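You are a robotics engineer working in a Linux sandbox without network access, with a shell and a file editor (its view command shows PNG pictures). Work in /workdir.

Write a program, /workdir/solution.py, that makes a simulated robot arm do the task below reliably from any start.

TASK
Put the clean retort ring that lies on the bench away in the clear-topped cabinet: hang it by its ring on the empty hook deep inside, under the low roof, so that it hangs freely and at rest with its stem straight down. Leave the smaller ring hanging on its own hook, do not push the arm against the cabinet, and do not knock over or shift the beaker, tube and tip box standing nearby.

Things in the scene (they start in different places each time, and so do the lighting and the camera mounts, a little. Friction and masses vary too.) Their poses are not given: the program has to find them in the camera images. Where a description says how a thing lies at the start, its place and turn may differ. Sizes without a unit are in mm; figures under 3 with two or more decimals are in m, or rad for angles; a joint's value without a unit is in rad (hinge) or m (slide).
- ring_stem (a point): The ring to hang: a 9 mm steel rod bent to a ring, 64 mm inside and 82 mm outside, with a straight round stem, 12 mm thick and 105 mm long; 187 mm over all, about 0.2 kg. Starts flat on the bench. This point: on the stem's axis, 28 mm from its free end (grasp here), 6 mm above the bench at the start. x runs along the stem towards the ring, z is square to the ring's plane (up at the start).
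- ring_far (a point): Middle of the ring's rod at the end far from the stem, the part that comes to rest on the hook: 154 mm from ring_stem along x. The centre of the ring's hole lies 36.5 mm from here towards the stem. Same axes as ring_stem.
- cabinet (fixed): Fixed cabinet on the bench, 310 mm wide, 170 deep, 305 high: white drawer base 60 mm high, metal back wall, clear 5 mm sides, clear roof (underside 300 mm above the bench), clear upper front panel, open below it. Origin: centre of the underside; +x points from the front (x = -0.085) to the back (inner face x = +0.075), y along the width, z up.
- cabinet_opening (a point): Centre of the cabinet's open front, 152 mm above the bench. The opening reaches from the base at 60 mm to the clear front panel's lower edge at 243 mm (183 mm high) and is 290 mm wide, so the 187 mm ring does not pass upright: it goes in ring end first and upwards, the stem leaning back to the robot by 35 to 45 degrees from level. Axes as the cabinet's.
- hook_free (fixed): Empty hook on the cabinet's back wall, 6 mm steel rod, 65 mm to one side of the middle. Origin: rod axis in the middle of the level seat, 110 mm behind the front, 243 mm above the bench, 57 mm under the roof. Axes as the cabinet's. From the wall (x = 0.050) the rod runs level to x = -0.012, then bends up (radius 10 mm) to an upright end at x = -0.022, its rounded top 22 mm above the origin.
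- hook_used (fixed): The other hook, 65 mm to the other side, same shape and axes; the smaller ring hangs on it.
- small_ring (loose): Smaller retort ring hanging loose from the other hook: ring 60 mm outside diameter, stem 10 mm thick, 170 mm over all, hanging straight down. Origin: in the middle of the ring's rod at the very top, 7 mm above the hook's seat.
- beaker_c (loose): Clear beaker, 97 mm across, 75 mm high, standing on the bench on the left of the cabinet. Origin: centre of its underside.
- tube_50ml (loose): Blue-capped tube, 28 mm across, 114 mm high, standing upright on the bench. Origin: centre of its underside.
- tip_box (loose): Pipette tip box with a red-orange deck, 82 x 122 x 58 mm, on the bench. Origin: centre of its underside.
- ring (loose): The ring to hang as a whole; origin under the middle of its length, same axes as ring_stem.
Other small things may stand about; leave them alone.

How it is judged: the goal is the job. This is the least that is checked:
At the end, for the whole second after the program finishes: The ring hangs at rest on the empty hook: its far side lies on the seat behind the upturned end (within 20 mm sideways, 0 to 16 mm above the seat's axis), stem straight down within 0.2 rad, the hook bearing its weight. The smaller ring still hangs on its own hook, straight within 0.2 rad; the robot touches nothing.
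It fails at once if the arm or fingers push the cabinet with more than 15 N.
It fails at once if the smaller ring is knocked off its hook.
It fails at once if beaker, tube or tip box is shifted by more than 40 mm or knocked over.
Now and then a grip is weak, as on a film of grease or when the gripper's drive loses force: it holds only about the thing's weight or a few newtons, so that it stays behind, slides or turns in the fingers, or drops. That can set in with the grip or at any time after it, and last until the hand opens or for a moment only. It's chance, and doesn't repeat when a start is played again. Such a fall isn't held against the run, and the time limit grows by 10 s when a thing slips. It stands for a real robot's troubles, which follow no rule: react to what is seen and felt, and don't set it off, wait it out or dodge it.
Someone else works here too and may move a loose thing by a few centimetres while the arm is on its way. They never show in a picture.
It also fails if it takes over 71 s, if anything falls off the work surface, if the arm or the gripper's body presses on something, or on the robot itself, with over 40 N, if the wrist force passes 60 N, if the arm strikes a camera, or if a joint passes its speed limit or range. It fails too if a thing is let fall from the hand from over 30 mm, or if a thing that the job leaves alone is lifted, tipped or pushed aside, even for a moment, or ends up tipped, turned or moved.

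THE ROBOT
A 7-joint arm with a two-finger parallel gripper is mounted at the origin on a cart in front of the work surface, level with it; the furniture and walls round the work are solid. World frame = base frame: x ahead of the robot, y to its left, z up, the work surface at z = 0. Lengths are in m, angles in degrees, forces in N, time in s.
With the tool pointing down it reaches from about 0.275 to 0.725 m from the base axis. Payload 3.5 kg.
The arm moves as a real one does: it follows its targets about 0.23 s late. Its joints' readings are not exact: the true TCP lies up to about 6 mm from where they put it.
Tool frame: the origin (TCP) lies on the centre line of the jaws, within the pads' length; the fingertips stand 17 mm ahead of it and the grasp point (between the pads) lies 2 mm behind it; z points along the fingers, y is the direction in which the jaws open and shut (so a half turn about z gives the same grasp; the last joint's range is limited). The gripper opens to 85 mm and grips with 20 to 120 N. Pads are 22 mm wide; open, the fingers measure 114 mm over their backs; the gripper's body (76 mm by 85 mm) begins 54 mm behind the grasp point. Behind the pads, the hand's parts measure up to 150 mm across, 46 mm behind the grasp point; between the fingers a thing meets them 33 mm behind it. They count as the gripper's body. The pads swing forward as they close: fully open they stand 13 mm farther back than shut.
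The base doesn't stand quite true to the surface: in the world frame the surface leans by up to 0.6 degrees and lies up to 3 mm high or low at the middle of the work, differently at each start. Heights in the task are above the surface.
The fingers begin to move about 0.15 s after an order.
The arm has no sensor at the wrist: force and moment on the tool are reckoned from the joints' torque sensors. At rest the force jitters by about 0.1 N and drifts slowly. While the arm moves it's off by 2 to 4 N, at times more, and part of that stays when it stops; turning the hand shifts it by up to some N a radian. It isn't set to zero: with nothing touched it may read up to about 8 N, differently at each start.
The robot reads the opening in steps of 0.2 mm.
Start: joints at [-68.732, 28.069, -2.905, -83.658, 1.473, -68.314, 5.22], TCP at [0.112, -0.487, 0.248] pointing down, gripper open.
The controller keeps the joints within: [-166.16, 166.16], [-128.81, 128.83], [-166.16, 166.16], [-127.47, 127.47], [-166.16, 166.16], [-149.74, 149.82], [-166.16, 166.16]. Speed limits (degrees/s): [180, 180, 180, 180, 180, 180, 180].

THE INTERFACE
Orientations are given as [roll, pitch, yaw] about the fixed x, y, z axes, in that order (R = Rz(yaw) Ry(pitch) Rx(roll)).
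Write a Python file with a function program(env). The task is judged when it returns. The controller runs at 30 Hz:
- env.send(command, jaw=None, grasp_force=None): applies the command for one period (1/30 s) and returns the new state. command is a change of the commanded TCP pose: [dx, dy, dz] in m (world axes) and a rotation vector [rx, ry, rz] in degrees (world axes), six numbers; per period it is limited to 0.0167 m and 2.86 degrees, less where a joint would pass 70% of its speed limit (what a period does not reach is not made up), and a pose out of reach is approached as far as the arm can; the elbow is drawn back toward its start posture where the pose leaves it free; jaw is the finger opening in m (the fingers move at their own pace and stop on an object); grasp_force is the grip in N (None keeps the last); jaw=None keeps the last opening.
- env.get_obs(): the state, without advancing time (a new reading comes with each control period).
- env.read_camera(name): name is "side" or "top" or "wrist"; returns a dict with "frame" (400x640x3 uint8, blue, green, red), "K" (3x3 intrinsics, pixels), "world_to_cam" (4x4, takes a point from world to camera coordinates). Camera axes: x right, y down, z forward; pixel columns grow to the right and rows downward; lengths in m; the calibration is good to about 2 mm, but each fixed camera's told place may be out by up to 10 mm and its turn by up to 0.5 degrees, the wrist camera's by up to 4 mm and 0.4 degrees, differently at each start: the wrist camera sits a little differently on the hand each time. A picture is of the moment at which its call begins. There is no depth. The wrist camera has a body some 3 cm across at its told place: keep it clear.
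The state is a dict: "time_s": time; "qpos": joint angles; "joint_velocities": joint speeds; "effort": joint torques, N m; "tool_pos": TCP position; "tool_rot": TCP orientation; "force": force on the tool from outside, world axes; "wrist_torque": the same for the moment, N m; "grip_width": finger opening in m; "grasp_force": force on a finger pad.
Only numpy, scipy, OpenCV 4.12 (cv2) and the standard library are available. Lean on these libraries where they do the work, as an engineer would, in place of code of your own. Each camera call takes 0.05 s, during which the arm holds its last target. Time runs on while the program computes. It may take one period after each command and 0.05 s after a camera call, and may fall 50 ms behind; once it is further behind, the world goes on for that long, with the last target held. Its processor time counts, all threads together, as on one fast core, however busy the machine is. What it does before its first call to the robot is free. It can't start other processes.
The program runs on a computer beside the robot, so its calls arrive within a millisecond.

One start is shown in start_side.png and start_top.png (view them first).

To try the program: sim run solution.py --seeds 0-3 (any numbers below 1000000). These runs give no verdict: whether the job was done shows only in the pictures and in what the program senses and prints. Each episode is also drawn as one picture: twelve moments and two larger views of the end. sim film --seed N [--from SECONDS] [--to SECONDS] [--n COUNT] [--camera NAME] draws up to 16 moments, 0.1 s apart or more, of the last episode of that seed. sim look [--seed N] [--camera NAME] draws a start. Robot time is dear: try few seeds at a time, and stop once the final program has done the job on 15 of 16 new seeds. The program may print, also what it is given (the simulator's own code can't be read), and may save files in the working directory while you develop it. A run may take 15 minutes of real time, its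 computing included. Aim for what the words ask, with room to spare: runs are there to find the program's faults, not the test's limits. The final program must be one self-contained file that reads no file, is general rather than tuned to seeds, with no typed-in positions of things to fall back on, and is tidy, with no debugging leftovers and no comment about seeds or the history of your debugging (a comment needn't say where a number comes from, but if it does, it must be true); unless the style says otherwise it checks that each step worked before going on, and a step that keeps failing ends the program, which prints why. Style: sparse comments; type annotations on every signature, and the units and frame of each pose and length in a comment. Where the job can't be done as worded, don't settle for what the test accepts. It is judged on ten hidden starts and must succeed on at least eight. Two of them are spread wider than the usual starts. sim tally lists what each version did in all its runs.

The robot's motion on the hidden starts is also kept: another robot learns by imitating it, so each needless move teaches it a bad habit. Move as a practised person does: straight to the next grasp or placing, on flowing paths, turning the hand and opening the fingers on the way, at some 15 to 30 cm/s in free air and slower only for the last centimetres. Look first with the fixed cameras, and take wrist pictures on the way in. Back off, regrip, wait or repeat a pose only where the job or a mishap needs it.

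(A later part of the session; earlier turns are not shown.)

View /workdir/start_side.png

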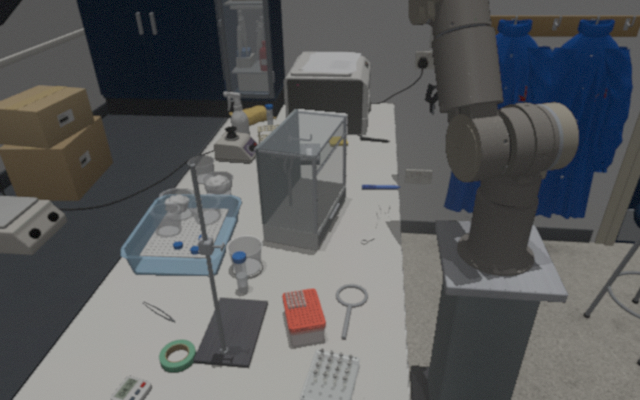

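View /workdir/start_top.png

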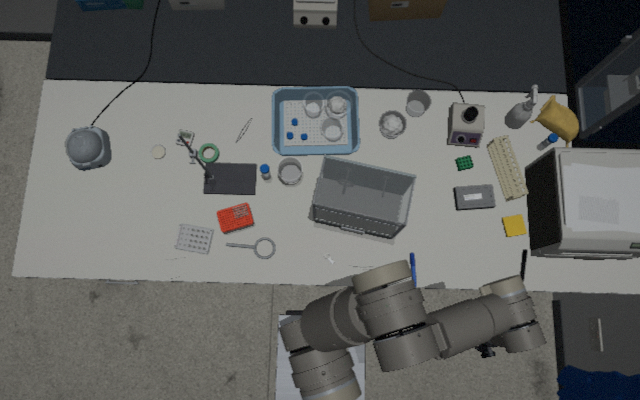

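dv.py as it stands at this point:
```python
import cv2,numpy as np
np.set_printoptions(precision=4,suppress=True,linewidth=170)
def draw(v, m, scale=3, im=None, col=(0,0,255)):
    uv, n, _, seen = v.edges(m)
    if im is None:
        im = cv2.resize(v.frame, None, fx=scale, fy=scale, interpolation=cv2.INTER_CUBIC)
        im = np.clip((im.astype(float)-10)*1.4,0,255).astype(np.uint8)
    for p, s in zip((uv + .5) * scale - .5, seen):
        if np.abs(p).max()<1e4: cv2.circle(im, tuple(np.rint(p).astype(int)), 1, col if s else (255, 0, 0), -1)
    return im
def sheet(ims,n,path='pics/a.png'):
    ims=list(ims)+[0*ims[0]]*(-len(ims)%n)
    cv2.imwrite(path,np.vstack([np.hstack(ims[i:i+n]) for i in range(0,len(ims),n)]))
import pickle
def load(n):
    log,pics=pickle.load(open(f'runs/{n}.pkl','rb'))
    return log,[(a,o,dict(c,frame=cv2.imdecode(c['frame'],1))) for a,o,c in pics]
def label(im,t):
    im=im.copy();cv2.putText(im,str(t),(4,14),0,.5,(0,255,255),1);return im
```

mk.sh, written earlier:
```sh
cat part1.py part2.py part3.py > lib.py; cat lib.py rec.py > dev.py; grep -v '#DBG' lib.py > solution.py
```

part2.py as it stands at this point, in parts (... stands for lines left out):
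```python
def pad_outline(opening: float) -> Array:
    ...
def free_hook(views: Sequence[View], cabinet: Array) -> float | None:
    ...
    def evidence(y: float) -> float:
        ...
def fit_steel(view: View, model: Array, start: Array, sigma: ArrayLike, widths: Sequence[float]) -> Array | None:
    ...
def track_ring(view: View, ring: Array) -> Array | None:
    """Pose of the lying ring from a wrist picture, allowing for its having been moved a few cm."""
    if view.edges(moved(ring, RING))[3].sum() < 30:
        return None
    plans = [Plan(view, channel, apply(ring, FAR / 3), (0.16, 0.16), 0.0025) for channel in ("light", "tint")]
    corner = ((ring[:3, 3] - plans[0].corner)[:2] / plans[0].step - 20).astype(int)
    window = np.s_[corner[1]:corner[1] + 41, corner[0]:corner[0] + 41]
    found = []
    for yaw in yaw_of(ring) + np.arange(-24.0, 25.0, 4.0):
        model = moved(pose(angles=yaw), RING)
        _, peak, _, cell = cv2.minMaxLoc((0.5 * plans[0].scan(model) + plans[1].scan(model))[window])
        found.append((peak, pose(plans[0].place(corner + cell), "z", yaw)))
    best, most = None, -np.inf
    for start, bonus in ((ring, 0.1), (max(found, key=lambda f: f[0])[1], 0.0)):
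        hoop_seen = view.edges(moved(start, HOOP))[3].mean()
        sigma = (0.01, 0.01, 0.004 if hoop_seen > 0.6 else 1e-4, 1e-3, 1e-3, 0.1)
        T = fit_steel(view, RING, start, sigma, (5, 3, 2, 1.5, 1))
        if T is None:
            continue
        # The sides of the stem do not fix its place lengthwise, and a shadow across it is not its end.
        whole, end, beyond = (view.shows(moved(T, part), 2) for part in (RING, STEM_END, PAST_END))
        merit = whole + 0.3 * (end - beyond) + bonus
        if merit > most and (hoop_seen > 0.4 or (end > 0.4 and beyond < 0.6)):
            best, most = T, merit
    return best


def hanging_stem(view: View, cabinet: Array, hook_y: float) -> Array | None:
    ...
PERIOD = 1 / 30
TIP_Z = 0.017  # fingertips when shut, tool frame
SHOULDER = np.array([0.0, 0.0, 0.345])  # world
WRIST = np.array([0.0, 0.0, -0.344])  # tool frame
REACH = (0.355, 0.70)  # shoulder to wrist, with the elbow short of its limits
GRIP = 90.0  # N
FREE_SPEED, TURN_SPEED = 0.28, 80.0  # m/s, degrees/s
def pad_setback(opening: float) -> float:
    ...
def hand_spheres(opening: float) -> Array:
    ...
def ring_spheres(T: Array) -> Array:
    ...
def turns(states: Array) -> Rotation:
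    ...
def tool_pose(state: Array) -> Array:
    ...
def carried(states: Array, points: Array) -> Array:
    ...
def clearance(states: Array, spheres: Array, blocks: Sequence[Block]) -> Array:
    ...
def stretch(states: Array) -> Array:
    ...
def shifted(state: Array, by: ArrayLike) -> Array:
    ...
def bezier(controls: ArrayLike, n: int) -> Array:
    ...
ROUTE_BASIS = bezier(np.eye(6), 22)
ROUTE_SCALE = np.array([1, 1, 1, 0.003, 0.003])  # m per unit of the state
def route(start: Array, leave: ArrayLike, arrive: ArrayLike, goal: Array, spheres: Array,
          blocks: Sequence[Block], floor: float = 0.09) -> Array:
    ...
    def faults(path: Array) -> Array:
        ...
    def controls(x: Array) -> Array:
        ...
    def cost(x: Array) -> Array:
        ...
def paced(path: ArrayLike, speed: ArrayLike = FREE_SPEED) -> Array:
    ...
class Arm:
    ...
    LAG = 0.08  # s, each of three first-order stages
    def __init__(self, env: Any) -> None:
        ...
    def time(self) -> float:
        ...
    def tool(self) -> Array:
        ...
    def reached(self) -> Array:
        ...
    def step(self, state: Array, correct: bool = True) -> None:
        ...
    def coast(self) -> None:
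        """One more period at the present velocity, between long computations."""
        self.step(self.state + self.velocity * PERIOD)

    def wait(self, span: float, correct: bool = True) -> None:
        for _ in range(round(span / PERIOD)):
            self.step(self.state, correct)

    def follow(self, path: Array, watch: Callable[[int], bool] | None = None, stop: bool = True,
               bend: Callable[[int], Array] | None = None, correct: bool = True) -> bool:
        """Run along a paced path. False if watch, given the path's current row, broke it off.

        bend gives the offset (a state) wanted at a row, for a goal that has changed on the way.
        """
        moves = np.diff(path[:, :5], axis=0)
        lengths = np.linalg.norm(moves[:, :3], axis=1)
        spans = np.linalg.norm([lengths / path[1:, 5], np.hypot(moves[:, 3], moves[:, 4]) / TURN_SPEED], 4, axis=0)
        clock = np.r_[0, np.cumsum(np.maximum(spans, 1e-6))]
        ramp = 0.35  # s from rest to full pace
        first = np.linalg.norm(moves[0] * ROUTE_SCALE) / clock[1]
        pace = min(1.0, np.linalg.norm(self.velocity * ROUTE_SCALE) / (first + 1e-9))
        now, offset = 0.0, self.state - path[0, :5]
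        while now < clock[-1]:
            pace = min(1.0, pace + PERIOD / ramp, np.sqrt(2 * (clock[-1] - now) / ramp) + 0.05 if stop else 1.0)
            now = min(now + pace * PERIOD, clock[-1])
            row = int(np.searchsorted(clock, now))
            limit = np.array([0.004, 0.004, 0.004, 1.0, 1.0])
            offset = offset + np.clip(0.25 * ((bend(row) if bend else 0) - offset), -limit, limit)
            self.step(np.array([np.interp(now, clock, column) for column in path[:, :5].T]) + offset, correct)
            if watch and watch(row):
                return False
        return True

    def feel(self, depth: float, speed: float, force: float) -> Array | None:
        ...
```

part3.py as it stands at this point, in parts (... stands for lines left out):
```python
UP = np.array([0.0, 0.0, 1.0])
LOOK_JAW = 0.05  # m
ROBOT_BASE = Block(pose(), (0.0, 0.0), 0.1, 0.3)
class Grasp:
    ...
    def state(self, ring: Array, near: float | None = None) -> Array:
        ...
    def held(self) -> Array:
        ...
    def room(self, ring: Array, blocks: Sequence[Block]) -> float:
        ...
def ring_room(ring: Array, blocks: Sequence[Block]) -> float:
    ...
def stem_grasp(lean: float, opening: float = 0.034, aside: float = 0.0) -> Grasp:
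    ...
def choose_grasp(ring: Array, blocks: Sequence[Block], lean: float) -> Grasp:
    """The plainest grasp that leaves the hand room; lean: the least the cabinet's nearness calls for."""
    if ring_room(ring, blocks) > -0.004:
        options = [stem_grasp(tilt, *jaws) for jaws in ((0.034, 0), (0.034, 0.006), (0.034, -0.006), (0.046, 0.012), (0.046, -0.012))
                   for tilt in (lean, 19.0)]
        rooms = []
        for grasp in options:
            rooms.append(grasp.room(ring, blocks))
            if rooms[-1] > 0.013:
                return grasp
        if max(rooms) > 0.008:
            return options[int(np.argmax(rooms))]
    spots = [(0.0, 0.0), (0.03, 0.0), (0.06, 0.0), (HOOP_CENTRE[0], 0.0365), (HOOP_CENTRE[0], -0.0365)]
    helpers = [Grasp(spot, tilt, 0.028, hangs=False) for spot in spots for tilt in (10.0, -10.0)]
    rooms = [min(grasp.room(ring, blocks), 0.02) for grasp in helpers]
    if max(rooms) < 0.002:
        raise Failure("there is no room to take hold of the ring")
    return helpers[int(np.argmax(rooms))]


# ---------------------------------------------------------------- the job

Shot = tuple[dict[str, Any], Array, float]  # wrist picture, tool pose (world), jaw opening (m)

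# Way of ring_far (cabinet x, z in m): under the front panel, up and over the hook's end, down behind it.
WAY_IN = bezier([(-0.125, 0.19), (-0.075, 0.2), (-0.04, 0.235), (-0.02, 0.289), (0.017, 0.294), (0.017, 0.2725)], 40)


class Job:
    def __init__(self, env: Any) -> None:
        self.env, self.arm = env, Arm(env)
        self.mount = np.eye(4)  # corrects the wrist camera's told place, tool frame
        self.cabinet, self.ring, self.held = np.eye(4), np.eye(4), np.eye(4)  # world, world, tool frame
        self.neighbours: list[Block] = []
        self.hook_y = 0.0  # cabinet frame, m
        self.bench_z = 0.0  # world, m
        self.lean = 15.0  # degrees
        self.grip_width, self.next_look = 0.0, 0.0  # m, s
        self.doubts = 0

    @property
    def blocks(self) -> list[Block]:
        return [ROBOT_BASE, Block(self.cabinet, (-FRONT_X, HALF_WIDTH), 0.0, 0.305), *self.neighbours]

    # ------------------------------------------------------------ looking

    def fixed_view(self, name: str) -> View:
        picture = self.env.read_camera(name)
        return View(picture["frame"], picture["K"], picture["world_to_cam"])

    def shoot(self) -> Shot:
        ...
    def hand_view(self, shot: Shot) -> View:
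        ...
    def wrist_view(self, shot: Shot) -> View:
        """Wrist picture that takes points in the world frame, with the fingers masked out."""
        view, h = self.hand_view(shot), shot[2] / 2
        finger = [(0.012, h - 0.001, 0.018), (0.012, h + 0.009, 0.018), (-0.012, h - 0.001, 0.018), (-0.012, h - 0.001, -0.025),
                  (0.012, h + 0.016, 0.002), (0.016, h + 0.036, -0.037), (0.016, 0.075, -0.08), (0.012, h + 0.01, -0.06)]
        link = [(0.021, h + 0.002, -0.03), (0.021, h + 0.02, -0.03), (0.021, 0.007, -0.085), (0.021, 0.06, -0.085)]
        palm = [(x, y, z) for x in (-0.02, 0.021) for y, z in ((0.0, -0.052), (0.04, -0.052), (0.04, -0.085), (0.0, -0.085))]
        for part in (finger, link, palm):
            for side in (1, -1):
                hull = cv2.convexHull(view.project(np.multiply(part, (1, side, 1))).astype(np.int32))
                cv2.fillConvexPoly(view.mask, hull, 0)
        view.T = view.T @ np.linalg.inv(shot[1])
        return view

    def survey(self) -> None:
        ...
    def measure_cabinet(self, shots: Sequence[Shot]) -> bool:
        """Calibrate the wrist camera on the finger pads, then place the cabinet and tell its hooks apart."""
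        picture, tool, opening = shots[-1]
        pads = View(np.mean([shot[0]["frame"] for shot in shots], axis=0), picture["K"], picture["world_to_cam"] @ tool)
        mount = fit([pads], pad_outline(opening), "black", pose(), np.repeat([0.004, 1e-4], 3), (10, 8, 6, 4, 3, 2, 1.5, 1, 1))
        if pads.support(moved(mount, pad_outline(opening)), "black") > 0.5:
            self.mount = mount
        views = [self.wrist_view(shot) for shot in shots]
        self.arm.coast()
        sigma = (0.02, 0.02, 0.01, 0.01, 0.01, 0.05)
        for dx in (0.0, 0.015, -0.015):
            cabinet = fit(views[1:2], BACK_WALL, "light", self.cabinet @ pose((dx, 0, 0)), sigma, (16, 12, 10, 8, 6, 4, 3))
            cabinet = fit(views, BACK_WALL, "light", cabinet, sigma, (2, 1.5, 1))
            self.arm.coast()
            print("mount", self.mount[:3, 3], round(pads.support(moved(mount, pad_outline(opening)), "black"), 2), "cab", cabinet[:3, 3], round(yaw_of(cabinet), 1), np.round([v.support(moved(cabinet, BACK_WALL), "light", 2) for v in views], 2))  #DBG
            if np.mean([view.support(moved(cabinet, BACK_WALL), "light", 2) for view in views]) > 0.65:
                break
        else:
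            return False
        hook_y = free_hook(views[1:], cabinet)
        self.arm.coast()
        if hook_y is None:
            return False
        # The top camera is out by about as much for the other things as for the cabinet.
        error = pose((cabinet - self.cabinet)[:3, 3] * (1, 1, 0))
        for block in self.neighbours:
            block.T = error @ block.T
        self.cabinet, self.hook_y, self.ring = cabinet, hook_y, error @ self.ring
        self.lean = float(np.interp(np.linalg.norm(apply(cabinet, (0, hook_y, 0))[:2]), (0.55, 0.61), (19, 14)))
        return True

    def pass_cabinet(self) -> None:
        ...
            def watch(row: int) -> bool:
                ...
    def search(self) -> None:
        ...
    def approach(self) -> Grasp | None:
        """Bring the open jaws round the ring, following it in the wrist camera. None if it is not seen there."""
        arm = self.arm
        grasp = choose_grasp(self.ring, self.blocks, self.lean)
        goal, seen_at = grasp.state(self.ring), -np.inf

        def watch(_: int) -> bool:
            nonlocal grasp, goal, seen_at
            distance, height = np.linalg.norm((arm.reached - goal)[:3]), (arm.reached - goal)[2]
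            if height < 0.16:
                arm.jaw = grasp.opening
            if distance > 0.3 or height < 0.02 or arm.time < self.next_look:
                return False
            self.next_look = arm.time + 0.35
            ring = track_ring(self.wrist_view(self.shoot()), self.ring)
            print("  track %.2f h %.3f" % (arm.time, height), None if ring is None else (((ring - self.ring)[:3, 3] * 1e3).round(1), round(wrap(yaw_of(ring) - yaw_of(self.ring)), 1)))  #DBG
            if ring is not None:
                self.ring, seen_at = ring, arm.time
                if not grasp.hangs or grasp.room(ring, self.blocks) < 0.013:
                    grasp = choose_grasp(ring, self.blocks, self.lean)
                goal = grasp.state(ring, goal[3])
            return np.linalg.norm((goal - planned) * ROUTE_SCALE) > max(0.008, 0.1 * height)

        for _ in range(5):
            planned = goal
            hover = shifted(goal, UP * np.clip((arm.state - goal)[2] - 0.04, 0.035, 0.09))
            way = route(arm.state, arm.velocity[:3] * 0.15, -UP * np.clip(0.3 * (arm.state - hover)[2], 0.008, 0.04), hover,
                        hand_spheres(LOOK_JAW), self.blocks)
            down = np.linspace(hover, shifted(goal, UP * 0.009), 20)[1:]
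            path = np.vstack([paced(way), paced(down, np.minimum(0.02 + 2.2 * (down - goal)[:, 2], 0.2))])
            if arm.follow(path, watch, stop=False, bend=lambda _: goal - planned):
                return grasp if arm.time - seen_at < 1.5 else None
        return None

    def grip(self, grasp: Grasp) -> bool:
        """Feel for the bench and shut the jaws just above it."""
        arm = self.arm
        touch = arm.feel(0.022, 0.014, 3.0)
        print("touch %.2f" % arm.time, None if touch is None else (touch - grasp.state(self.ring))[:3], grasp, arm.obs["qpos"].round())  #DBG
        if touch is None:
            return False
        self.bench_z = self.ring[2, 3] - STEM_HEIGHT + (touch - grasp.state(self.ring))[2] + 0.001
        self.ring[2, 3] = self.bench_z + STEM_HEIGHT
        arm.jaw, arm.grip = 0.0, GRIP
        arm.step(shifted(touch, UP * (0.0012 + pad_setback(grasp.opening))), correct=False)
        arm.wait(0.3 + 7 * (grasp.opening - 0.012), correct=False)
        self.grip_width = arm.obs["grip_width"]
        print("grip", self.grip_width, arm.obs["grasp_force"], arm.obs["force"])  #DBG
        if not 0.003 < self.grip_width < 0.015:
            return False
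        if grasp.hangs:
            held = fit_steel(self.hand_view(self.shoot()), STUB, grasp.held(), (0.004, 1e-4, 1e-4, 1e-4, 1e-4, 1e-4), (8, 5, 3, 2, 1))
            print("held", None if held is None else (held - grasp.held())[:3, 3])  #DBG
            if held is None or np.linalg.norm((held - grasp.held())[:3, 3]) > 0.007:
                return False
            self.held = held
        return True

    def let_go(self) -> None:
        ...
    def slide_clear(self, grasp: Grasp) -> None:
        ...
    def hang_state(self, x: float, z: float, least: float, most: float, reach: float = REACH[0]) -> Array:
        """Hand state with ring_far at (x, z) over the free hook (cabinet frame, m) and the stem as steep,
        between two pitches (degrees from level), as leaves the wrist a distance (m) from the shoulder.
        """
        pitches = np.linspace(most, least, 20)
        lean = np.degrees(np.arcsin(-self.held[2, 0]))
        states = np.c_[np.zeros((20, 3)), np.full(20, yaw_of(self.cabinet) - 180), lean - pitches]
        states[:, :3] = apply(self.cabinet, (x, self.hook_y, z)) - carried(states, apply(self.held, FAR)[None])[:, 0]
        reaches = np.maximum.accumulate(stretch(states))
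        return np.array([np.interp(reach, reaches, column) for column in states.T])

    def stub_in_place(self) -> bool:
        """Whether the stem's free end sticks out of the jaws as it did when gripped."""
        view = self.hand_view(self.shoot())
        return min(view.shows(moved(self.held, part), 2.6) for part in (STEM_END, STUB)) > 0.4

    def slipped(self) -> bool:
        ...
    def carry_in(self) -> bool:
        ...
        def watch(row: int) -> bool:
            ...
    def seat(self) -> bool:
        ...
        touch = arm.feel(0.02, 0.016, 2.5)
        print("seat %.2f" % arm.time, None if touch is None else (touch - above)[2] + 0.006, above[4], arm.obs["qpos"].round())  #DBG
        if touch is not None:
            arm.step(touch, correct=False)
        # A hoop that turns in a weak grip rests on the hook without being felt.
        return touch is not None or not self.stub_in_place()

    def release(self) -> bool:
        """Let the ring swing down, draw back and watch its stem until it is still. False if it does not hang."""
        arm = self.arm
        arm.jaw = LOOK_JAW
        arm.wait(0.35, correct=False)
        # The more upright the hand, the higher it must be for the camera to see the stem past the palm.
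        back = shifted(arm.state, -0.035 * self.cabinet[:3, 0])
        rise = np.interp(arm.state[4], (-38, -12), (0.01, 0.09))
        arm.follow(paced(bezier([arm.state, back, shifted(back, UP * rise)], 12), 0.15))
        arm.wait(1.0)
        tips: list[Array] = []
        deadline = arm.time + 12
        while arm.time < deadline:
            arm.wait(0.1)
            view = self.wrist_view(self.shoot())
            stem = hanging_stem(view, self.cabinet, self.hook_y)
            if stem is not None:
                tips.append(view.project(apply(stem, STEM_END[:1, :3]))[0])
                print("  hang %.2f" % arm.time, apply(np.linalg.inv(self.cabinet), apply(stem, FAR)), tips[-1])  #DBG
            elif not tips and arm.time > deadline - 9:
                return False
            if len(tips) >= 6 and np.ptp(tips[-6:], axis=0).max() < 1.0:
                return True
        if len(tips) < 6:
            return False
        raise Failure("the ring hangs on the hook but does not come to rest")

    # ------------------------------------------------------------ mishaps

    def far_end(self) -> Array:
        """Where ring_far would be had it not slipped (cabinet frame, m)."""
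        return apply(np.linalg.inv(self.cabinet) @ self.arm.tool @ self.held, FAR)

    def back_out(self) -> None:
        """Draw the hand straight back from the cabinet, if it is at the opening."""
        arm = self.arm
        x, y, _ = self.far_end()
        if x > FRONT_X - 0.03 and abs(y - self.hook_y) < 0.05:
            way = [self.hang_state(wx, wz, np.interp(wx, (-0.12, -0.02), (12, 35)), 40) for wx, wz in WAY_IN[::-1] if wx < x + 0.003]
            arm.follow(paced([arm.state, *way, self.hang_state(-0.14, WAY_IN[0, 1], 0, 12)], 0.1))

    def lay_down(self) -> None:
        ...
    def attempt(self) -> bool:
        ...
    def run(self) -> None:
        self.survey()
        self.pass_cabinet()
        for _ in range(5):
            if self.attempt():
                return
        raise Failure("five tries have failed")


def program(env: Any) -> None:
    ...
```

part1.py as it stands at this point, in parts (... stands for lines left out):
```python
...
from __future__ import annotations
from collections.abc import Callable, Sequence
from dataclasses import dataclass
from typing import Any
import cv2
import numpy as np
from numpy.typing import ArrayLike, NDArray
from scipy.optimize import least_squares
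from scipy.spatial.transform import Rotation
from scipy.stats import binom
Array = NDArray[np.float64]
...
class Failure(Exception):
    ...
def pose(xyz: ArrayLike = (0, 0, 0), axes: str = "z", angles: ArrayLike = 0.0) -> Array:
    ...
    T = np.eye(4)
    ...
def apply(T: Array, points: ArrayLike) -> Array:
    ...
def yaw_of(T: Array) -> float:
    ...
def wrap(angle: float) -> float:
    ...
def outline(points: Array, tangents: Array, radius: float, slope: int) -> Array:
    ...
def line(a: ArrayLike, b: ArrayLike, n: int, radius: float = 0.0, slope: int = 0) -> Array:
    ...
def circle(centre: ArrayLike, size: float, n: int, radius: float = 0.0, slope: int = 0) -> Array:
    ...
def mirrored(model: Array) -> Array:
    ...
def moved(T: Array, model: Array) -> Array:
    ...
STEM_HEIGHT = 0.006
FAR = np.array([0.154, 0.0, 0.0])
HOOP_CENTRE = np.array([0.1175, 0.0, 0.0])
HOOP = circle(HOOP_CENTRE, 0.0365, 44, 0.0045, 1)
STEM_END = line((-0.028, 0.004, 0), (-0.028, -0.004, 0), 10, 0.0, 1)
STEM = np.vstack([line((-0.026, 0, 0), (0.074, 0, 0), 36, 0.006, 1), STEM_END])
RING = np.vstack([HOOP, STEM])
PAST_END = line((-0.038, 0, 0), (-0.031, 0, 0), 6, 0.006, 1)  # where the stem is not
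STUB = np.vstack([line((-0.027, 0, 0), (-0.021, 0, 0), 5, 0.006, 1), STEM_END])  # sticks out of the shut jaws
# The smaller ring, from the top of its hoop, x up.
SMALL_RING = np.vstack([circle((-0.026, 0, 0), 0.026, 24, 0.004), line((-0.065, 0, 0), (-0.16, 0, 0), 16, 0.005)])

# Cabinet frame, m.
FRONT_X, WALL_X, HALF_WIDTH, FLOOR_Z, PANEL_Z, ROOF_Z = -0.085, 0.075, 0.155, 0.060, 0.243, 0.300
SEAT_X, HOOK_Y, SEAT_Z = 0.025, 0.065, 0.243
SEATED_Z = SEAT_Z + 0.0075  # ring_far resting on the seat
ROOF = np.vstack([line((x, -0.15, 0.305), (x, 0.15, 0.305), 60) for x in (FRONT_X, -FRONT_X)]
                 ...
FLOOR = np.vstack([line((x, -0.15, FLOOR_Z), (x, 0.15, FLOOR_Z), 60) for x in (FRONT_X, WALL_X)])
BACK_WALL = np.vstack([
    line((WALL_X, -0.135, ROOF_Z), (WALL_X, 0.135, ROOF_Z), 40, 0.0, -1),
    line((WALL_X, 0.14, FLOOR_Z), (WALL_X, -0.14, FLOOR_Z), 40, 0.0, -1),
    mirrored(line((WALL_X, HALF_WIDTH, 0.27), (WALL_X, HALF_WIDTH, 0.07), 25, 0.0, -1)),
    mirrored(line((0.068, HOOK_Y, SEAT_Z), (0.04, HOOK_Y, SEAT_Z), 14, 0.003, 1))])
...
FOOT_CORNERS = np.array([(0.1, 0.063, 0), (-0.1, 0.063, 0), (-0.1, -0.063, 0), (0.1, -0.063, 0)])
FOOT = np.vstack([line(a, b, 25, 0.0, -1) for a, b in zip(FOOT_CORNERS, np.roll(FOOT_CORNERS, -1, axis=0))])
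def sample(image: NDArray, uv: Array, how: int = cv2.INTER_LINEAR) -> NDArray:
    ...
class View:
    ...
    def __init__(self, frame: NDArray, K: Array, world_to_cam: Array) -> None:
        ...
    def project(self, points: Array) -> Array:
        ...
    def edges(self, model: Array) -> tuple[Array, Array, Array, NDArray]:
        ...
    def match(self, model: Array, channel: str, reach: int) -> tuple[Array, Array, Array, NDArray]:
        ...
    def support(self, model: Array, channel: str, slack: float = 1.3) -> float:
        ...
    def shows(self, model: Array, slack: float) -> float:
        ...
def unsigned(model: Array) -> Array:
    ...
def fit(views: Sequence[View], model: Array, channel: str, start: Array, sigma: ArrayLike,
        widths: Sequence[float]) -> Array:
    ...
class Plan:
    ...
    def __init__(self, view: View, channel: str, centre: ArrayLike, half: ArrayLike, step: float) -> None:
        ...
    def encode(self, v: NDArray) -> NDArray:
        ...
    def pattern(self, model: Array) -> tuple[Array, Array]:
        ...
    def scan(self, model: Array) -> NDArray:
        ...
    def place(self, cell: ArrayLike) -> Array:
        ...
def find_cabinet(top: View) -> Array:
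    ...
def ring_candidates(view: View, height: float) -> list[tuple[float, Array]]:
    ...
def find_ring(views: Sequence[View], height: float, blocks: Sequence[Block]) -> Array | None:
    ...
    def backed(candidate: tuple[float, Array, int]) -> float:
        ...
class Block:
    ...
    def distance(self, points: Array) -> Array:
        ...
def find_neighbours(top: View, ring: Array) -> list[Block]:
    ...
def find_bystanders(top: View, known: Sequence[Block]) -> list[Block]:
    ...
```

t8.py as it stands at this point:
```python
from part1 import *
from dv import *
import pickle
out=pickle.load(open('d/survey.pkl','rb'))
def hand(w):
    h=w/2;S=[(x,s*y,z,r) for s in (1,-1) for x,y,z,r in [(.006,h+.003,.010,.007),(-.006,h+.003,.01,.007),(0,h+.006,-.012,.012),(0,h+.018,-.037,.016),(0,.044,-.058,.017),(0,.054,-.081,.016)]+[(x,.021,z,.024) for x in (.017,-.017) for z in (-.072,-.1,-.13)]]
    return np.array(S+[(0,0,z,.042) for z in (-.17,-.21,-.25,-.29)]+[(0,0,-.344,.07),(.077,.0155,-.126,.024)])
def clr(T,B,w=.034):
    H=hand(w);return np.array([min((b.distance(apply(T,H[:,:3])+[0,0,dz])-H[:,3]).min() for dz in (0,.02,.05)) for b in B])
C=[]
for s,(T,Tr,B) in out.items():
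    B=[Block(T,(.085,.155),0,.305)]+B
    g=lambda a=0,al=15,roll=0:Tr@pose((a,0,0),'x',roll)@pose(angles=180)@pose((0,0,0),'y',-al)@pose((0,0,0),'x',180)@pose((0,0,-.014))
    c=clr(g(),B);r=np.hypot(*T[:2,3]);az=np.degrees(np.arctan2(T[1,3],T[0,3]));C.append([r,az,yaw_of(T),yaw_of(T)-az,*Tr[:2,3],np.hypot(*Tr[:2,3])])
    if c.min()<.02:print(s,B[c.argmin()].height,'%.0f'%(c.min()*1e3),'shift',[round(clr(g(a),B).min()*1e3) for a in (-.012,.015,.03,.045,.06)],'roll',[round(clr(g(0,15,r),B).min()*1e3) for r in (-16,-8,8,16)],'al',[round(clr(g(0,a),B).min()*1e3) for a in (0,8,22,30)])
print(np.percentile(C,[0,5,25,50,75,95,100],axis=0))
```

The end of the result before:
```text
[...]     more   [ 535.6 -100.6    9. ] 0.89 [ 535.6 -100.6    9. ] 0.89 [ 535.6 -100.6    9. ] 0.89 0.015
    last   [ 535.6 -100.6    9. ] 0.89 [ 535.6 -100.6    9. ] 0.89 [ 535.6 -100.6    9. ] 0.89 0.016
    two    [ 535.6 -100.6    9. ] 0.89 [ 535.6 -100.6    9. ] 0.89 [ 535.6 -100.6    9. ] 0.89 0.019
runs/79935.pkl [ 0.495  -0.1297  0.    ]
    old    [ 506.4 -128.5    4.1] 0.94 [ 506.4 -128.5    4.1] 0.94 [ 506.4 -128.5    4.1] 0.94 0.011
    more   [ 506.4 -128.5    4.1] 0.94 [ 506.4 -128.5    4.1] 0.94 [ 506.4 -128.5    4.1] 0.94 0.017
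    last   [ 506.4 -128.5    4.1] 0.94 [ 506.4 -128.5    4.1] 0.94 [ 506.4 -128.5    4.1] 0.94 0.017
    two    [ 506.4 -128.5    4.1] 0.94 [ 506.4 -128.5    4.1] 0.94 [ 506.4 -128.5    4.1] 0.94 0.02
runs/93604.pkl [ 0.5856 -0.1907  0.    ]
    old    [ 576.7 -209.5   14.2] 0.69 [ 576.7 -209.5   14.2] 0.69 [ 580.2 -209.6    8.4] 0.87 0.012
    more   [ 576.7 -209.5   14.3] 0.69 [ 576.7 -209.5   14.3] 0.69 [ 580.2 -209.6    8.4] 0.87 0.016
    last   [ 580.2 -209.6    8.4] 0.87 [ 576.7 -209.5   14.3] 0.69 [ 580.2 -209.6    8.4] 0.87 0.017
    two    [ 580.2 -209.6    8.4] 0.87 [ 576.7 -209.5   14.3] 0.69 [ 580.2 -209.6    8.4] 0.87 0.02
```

```bash
cd /workdir && python3 - <<'E'
s=open('part2.py').read()
s=s.replace('''    def follow(self, path''','''    def halt(self) -> None:
        """Take the target back to where the arm has got to, so that it does not press on."""
        gap = np.abs(self.state - self.reached) / (0.01, 0.01, 0.01, 2.0, 2.0)
        for state in np.linspace(self.state, self.reached, int(gap.max()) + 2)[1:]:
            self.step(state, correct=False)
        self.velocity = np.zeros(5)

    def follow(self, path''')
open('part2.py','w').write(s)

s=open('part3.py').read()
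a=s.index("        for dx in (0.0, 0.015, -0.015):"); b=s.index("        hook_y = free_hook(")
s=s[:a]+'''        fits = []
        for dx in (-0.02, -0.005, 0.01):
            rough = fit(views[2:], BACK_WALL, "light", self.cabinet @ pose((dx, 0, 0)), sigma, (16, 12, 10, 8, 6, 4, 3))
            T = fit(views, BACK_WALL, "light", rough, sigma, (3, 2, 1.5, 1))
            fits.append((np.mean([view.support(moved(T, BACK_WALL), "light", 1.5) for view in views[1:]]), T))
            self.arm.coast()
        support, cabinet = max(fits, key=lambda f: f[0])
        print("mount", self.mount[:3, 3], "cab", cabinet[:3, 3], round(yaw_of(cabinet), 1), np.round([f[0] for f in fits], 2))  #DBG
        if support < 0.6:
            return False
'''+s[b:]
s=s.replace("((0.0, -0.052), (0.04, -0.052), (0.04, -0.085), (0.0, -0.085))","((0.0, -0.06), (0.04, -0.06), (0.04, -0.085), (0.0, -0.085))")
s=s.replace('''        if not 0.003 < self.grip_width < 0.015:
            return False
''','''        if not self.holding or arm.obs["grasp_force"] < 0.5 * GRIP:
            return False
''')
s=s.replace('''            self.held = held
''','''            self.held, self.ring = held, self.ring @ pose((0, grasp.aside, 0))
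''')
s=s.replace('''    # ------------------------------------------------------------ looking
''','''    @property
    def holding(self) -> bool:
        return 0.003 < self.arm.obs["grip_width"] < 0.015

    @property
    def held_lean(self) -> float:
        """Degrees by which the fingers lean towards the held ring's hoop."""
        return float(np.degrees(np.arcsin(-self.held[2, 0])))

    # ------------------------------------------------------------ looking
''')
s=s.replace('''        lean = np.degrees(np.arcsin(-self.held[2, 0]))
        states = np.c_[np.zeros((20, 3)), np.full(20, yaw_of(self.cabinet) - 180), lean - pitches]''','''        states = np.c_[np.zeros((20, 3)), np.full(20, yaw_of(self.cabinet) - 180), self.held_lean - pitches]''')
a=s.index("    def stub_in_place("); b=s.index("    def release(")
s=s[:a]+'''    def entry_state(self, x: float, z: float) -> Array:
        """Hand state for ring_far at (x, z) on the way in (cabinet frame, m)."""
        return self.hang_state(x, z, np.interp(x, (-0.12, -0.02), (12, 35)), 40)

    def stub_in_place(self) -> bool:
        """Whether the stem's free end sticks out of the jaws much as it did when gripped."""
        view = self.hand_view(self.shoot())
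        return min(view.shows(moved(self.held, part), 2.6) for part in (STEM_END, STUB)) > 0.4

    def slipped(self) -> bool:
        """Whether the ring has moved in the jaws: felt in their opening, or seen at the stem's free end."""
        arm = self.arm
        if abs(arm.obs["grip_width"] - self.grip_width) > 0.00025:
            return True
        if arm.time >= self.next_look:
            # Against some backgrounds the stem's end is lost for a moment.
            self.doubts = 0 if self.stub_in_place() else self.doubts + 1
            if self.doubts: print("stub not seen", arm.time, self.doubts)  #DBG
            self.next_look = arm.time + (0.2 if self.doubts else 0.7)
        return self.doubts >= 3

    def carry_in(self) -> str | None:
        """Lift the ring, turn it to the cabinet and take its hoop in over the hook's end. Names a mishap, if any."""
        arm = self.arm
        way_in = np.array([self.entry_state(x, z) for x, z in WAY_IN])
        spheres = np.vstack([hand_spheres(0.012), ring_spheres(self.held)])
        lift = np.linspace(arm.state, shifted(arm.state, UP * 0.045), 8)
        onward = (way_in[2] - way_in[0])[:3]
        way = route(lift[-1], 0.04 * UP, 0.03 * onward / np.linalg.norm(onward), way_in[0], spheres, self.blocks)
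        slowing = np.minimum(FREE_SPEED, 0.13 + 1.5 * np.linalg.norm((way - way[-1])[:, :3], axis=1))
        path = np.vstack([paced(lift, np.linspace(0.08, 0.2, 8)), paced(way, slowing)[1:],
                          paced(way_in, np.linspace(0.13, 0.04, len(way_in)))[1:]])
        self.next_look, self.doubts = arm.time + 0.75, 0
        forces: list[Array] = []

        def bumped() -> bool:
            return len(forces) > 12 and np.linalg.norm(forces[-1] - np.median(forces[-12:], axis=0)) > 9

        def watch(_: int) -> bool:
            forces.append(arm.obs["force"])
            return bumped() or self.slipped()

        if arm.follow(path, watch, stop=False):
            return None
        if not bumped():
            return SLIPPED
        arm.halt()
        return BUMPED

    def seat(self) -> str | None:
        """Lower the hoop onto the hook, steepening the stem so that it has less far to swing. Names a mishap, if any."""
        arm = self.arm
        above = self.hang_state(WAY_IN[-1, 0], SEATED_Z + 0.006, 33, 52, REACH[0] + 0.015)
        self.next_look = np.inf
        if not arm.follow(paced(np.linspace(arm.state, above, 10), np.linspace(0.06, 0.025, 10)),
                          lambda _: self.slipped(), stop=False):
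            return SLIPPED
        touch = arm.feel(0.02, 0.016, 2.5)
        print("seat %.2f" % arm.time, None if touch is None else (touch - above)[2] + 0.006, above[4], arm.obs["qpos"].round())  #DBG
        if touch is None:
            return UNFELT
        arm.step(touch, correct=False)
        return None

'''+s[b:]
a=s.index("    def back_out("); b=s.index("    def run(")
s=s[:a]+'''    def at_opening(self, least: float) -> bool:
        """Whether the ring was on its way in and had got further than a cabinet x (m)."""
        x, y, _ = self.far_end()
        return x > least and abs(y - self.hook_y) < 0.05

    def caught(self) -> bool:
        """Whether the hook may have caught the ring all the same: tried by a gentle pull along the stem."""
        arm = self.arm
        if not self.at_opening(-0.02):
            return False
        arm.wait(0.4, correct=False)
        if not self.holding or not self.stub_in_place():
            return not self.holding
        along = (arm.tool @ self.held)[:3, 0]
        rest = arm.obs["force"] @ along
        pull = paced(np.linspace(arm.state, shifted(arm.state, -0.03 * along), 8), 0.035)
        pull = np.vstack([pull, pull[-1] - np.r_[0.001 * along, 0, 0, 0.031]])  # the lagging arm catches up
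        if not arm.follow(pull, lambda _: arm.obs["force"] @ along > rest + 8, correct=False):
            arm.halt()
            return True
        # In a weak grip, a caught ring is drawn out of the jaws without being felt.
        return not self.stub_in_place()

    def back_out(self, level: bool) -> None:
        """Draw the ring out of the cabinet the way it went in, or straight back if it droops."""
        arm = self.arm
        x, _, z = self.far_end()
        way = [self.entry_state(wx, wz) for wx, wz in WAY_IN[::-1] if wx < x and wz < z + 0.01 and level]
        out = self.entry_state(-0.14, WAY_IN[0, 1])
        arm.follow(paced([arm.state, *way, out if level else np.r_[out[:2], arm.state[2:]]], 0.1))

    def clear_place(self, grasp: Grasp) -> Array:
        """Ring pose on the bench that is soonest reached and can be grasped again; at worst where it was taken from."""
        here, steps = self.arm.state, np.arange(-0.21, 0.211, 0.03)
        back = np.linalg.norm((grasp.state(self.ring) - here) * ROUTE_SCALE * (1, 1, 0, 1, 0))
        moves = np.array([(x, y, 0, turn, 0) for x in steps for y in steps for turn in (0, -30, 30, -60, 60)])
        costs = np.linalg.norm(moves * ROUTE_SCALE, axis=1)
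        for move in moves[np.argsort(costs)[:np.sum(costs < back - 0.05)]]:
            x, y, _, heading, _ = here + move
            ring = pose((x, y, self.bench_z + STEM_HEIGHT), "z", heading + 180)
            if (min(x, apply(ring, FAR)[0]) > NEAREST_X and abs(grasp.state(ring)[3] - heading) < 1
                    and ring_room(ring, self.blocks) > 0.025 and grasp.room(ring, self.blocks) > 0.025):
                return ring
        return self.ring

    def lay_down(self) -> None:
        """Lay a ring that has moved in the jaws on the bench, trailing a drooping hoop so that it falls flat."""
        arm, grasp = self.arm, stem_grasp(self.held_lean)
        arm.wait(0.2)
        level = self.stub_in_place()
        if self.at_opening(FRONT_X - 0.03):
            self.back_out(level)
        self.ring = self.clear_place(grasp)
        goal = shifted(grasp.state(self.ring, arm.state[3]), UP * 0.005)
        height = max(arm.state[2] - goal[2], 0.0)
        above = shifted(goal, UP * min(height, 0.05) if level else UP * height + 0.4 * height * self.ring[:3, 0])
        droops = (0, 20) if level else (30, 60, 90)
        spheres = np.vstack([hand_spheres(0.012)] + [ring_spheres(self.held @ pose(axes="y", angles=d)) for d in droops])
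        if np.linalg.norm((above - arm.state) * ROUTE_SCALE) > 0.03:
            way = route(arm.state, (0, 0, 0), -0.02 * UP * level, above, spheres, self.blocks, -1.0)
            if not arm.follow(paced(way, 0.18), lambda _: not self.holding, stop=False):
                return
        arm.grip = 20.0
        rest = arm.obs["force"][2]
        arm.follow(paced(np.linspace(arm.state, goal, 10), np.linspace(0.12, 0.04, 10)),
                   lambda _: arm.obs["force"][2] > rest + 12)

    def attempt(self) -> bool:
        """One try at the whole job. After a mishap it leaves the hand empty and the ring found again."""
        arm = self.arm
        grasp = self.approach()
        if grasp is not None and not grasp.hangs and self.grip(grasp):
            self.slide_clear(grasp)
            self.let_go()
            grasp = self.approach()
        if grasp is None:
            print("the ring is not where it was seen")
            self.search()
            return False
        if not grasp.hangs or not self.grip(grasp):
            print("no good hold of the ring")
            self.let_go()
            return False
        mishap = self.carry_in() or self.seat()
        if mishap:
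            print(f"{mishap} at {arm.time:.1f} s")
        if not mishap or (mishap != BUMPED and self.caught()):
            if self.release():
                return True
            print("the ring is not on the hook")
        elif self.holding:
            self.lay_down()
        if arm.state[2] < self.bench_z + 0.07:
            self.let_go()
        else:
            self.search()
        return False

'''+s[b:]
s=s.replace('''        for _ in range(5):
            if self.attempt():
                return
        raise Failure("five tries have failed")''','''        for _ in range(5):
            if self.attempt():
                return
            if self.arm.time > 62:
                raise Failure("there is no time for another try")
        raise Failure("five tries have failed")''')
s=s.replace('''class Job:
''','''NEAREST_X = 0.33  # world, m: the ring is not put down nearer the robot than this
SLIPPED, BUMPED, UNFELT = "the ring slipped in the jaws", "the ring bumped into something", "the hook was not felt"


class Job:
''').replace("40)\n\n\nNEAREST_X","40)\nNEAREST_X")
open('part3.py','w').write(s)
E
sh mk.sh
cat > t18.py <<'E'
from lib import *
from dv import *
log,pics=load(22523)
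j=Job.__new__(Job); j.mount=pose((0.0002,-0.0049,-0.0048))
g=stem_grasp(14.)
o=[o for o,c,w in log if o['time_s']>29.55][0]
ring=pose(o['tool_pos'],'xyz',o['tool_rot'])@g.held(); ring=pose(ring[:3,3],'z',yaw_of(ring));ring[2,3]-=.0005
ims=[]
for a,o,c in pics:
    if a=='wrist' and 26.7<o['time_s']<28.6:
        v=j.wrist_view((c,pose(o['tool_pos'],'xyz',o['tool_rot']),o['grip_width']))
        T=track_ring(v,ring);print(o['time_s'],None if T is None else (T-ring)[:3,3],[round(v.shows(moved(ring,p),2),2) for p in (RING,STEM_END,PAST_END)])
        ims.append(draw(v,moved(T if T is not None else ring,np.vstack([RING,PAST_END])),3)[400:1200,600:1200])
sheet(ims,3)
c=pics[0][2];cam=np.linalg.inv(c['world_to_cam'])
col=c['frame'][:,280].astype(int).sum(1);r=250+np.abs(np.diff(col[250:330])).argmax()
d=cam[:3,:3]@np.linalg.inv(c['K'])@(280,r,1);print('edge',cam[:3,3]-d*cam[2,3]/d[2])
E
python3 t18.py
```

View /workdir/pics/a.png

```text
26.75 [ 0.001  -0.0034 -0.    ] [0.83, 0.0, 0.0]
27.1 [-0.0014 -0.0024 -0.    ] [0.83, 0.76, 0.01]
27.4833 [-0.0175  0.0035 -0.    ] [0.61, 0.83, 0.01]
27.8417 [-0.0005 -0.0017 -0.    ] [0.56, 0.89, 0.07]
28.2 [-0.0001 -0.0014 -0.    ] [0.54, 0.89, 0.08]
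28.55 [-0.0003 -0.0016 -0.    ] [0.52, 0.84, 0.0]
edge [0.118 0.15  0.   ]
```

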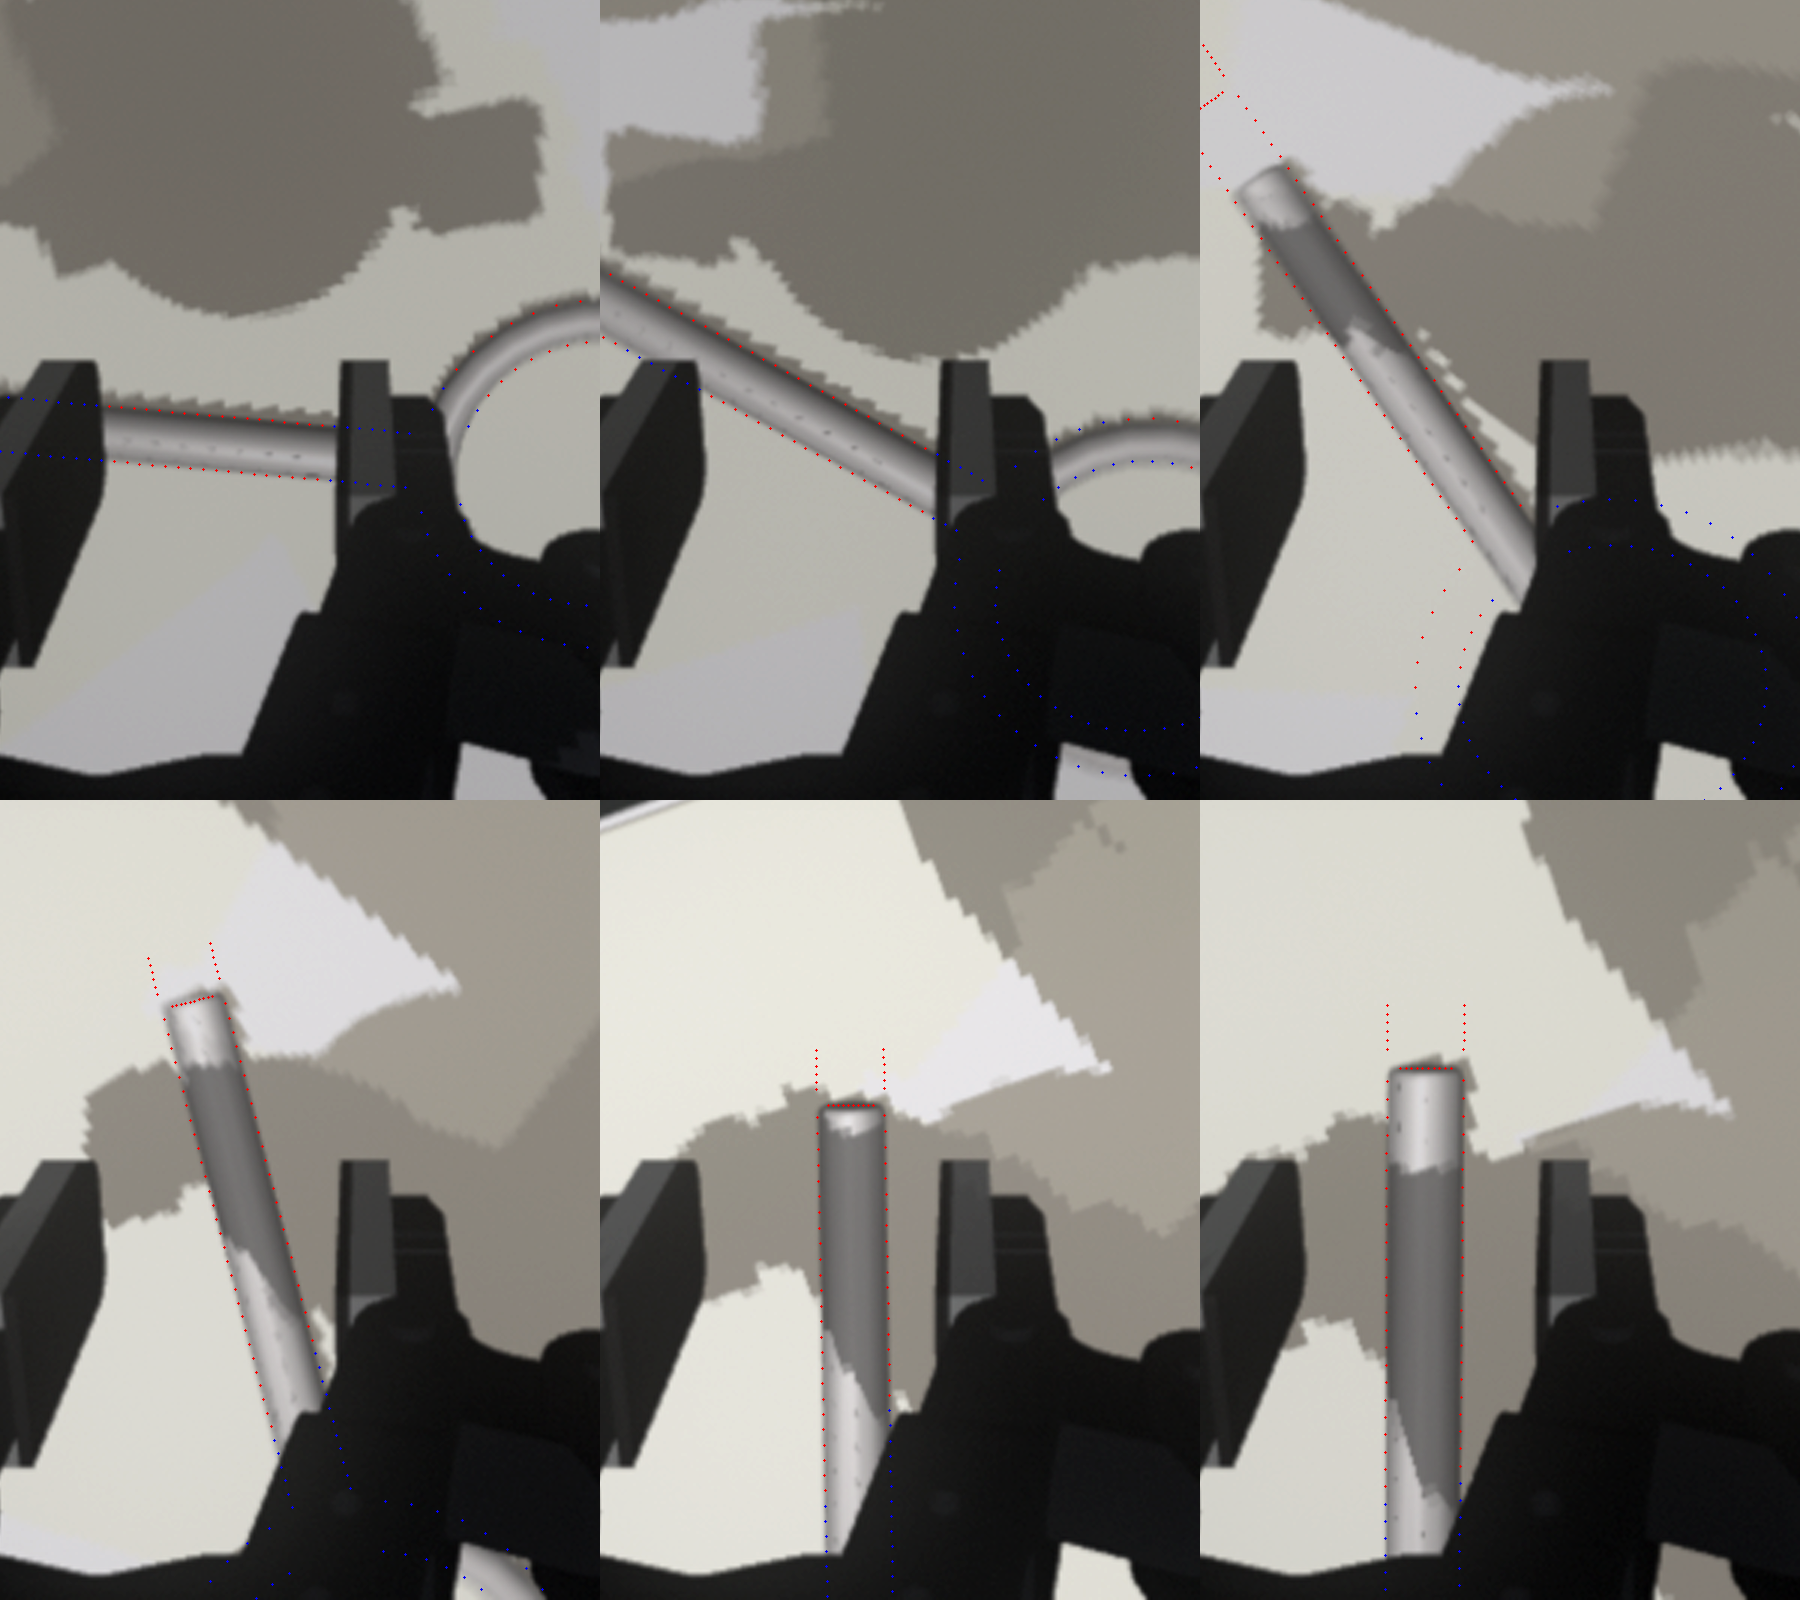

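```bash
cd /workdir && python3 - <<'E'
s=open('part1.py').read()
s=s.replace('''STUB = np.vstack([line((-0.027, 0, 0), (-0.021, 0, 0), 5, 0.006, 1), STEM_END])  # sticks out of the shut jaws''','''NEAR_END = line((-0.027, 0, 0), (-0.021, 0, 0), 5, 0.006, 1)
STUB = np.vstack([NEAR_END, STEM_END])  # sticks out of the shut jaws''')
open('part1.py','w').write(s)
s=open('part2.py').read()
s=s.replace('''        whole, end, beyond = (view.shows(moved(T, part), 2) for part in (RING, STEM_END, PAST_END))
        merit = whole + 0.3 * (end - beyond) + bonus
        if merit > most and (hoop_seen > 0.4 or (end > 0.4 and beyond < 0.6)):''','''        whole, near, end, past = (view.shows(moved(T, part), 2) for part in (RING, NEAR_END, STEM_END, PAST_END))
        merit = whole + 0.3 * (min(near, end) - past) + bonus
        if merit > most and (hoop_seen > 0.4 or (min(near, end) > 0.4 and past < 0.6)):''')
open('part2.py','w').write(s)
E
sh mk.sh; python3 t18.py; python3 - <<'E'
from lib import *
from dv import *
for n in (22523,6,4):
    log,pics=load(n);c=pics[0][2];v=View(c['frame'],c['K'],c['world_to_cam'])
    for y in (.2,.6):
        P=np.array([(x,y,0) for x in np.arange(.22,.38,.01)]);print(sample(v.channels['light'],v.project(P)[:,None])[:,0].round())
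S=pickle.load(open('d/survey.pkl','rb'))
print(np.sort([min(r[0,3],apply(r,FAR)[0]) for c,r,b in S.values()])[:12])
E
```

```text
26.75 [ 0.001  -0.0034 -0.    ] [0.83, 0.0, 0.0]
27.1 [-0.0014 -0.0024 -0.    ] [0.83, 0.76, 0.01]
27.4833 None [0.61, 0.83, 0.01]
27.8417 [-0.0005 -0.0017 -0.    ] [0.56, 0.89, 0.07]
28.2 [-0.0001 -0.0014 -0.    ] [0.54, 0.89, 0.08]
28.55 [-0.0003 -0.0016 -0.    ] [0.52, 0.84, 0.0]
edge [0.118 0.15  0.   ]
[139. 140. 138. 140. 173. 188. 190. 189. 189. 189. 189. 189. 189. 189. 189. 189.]
[141. 139. 135. 135. 171. 187. 187. 188. 188. 187. 188. 187. 187. 187. 188. 188.]
[136. 140. 141. 140. 168. 187. 188. 187. 188. 188. 188. 188. 189. 190. 189. 189.]
[139. 139. 135. 139. 167. 185. 185. 186. 187. 186. 187. 185. 186. 186. 186. 187.]
[120. 122. 123. 142. 172. 172. 172. 173. 173. 173. 173. 172. 173. 173. 173. 174.]
[123. 123. 124. 148. 170. 170. 170. 171. 171. 170. 171. 171. 171. 172. 172. 172.]
[0.2796 0.2973 0.3162 0.33   0.331  0.3479 0.3575 0.3596 0.3628 0.3643 0.3687 0.3712]
```

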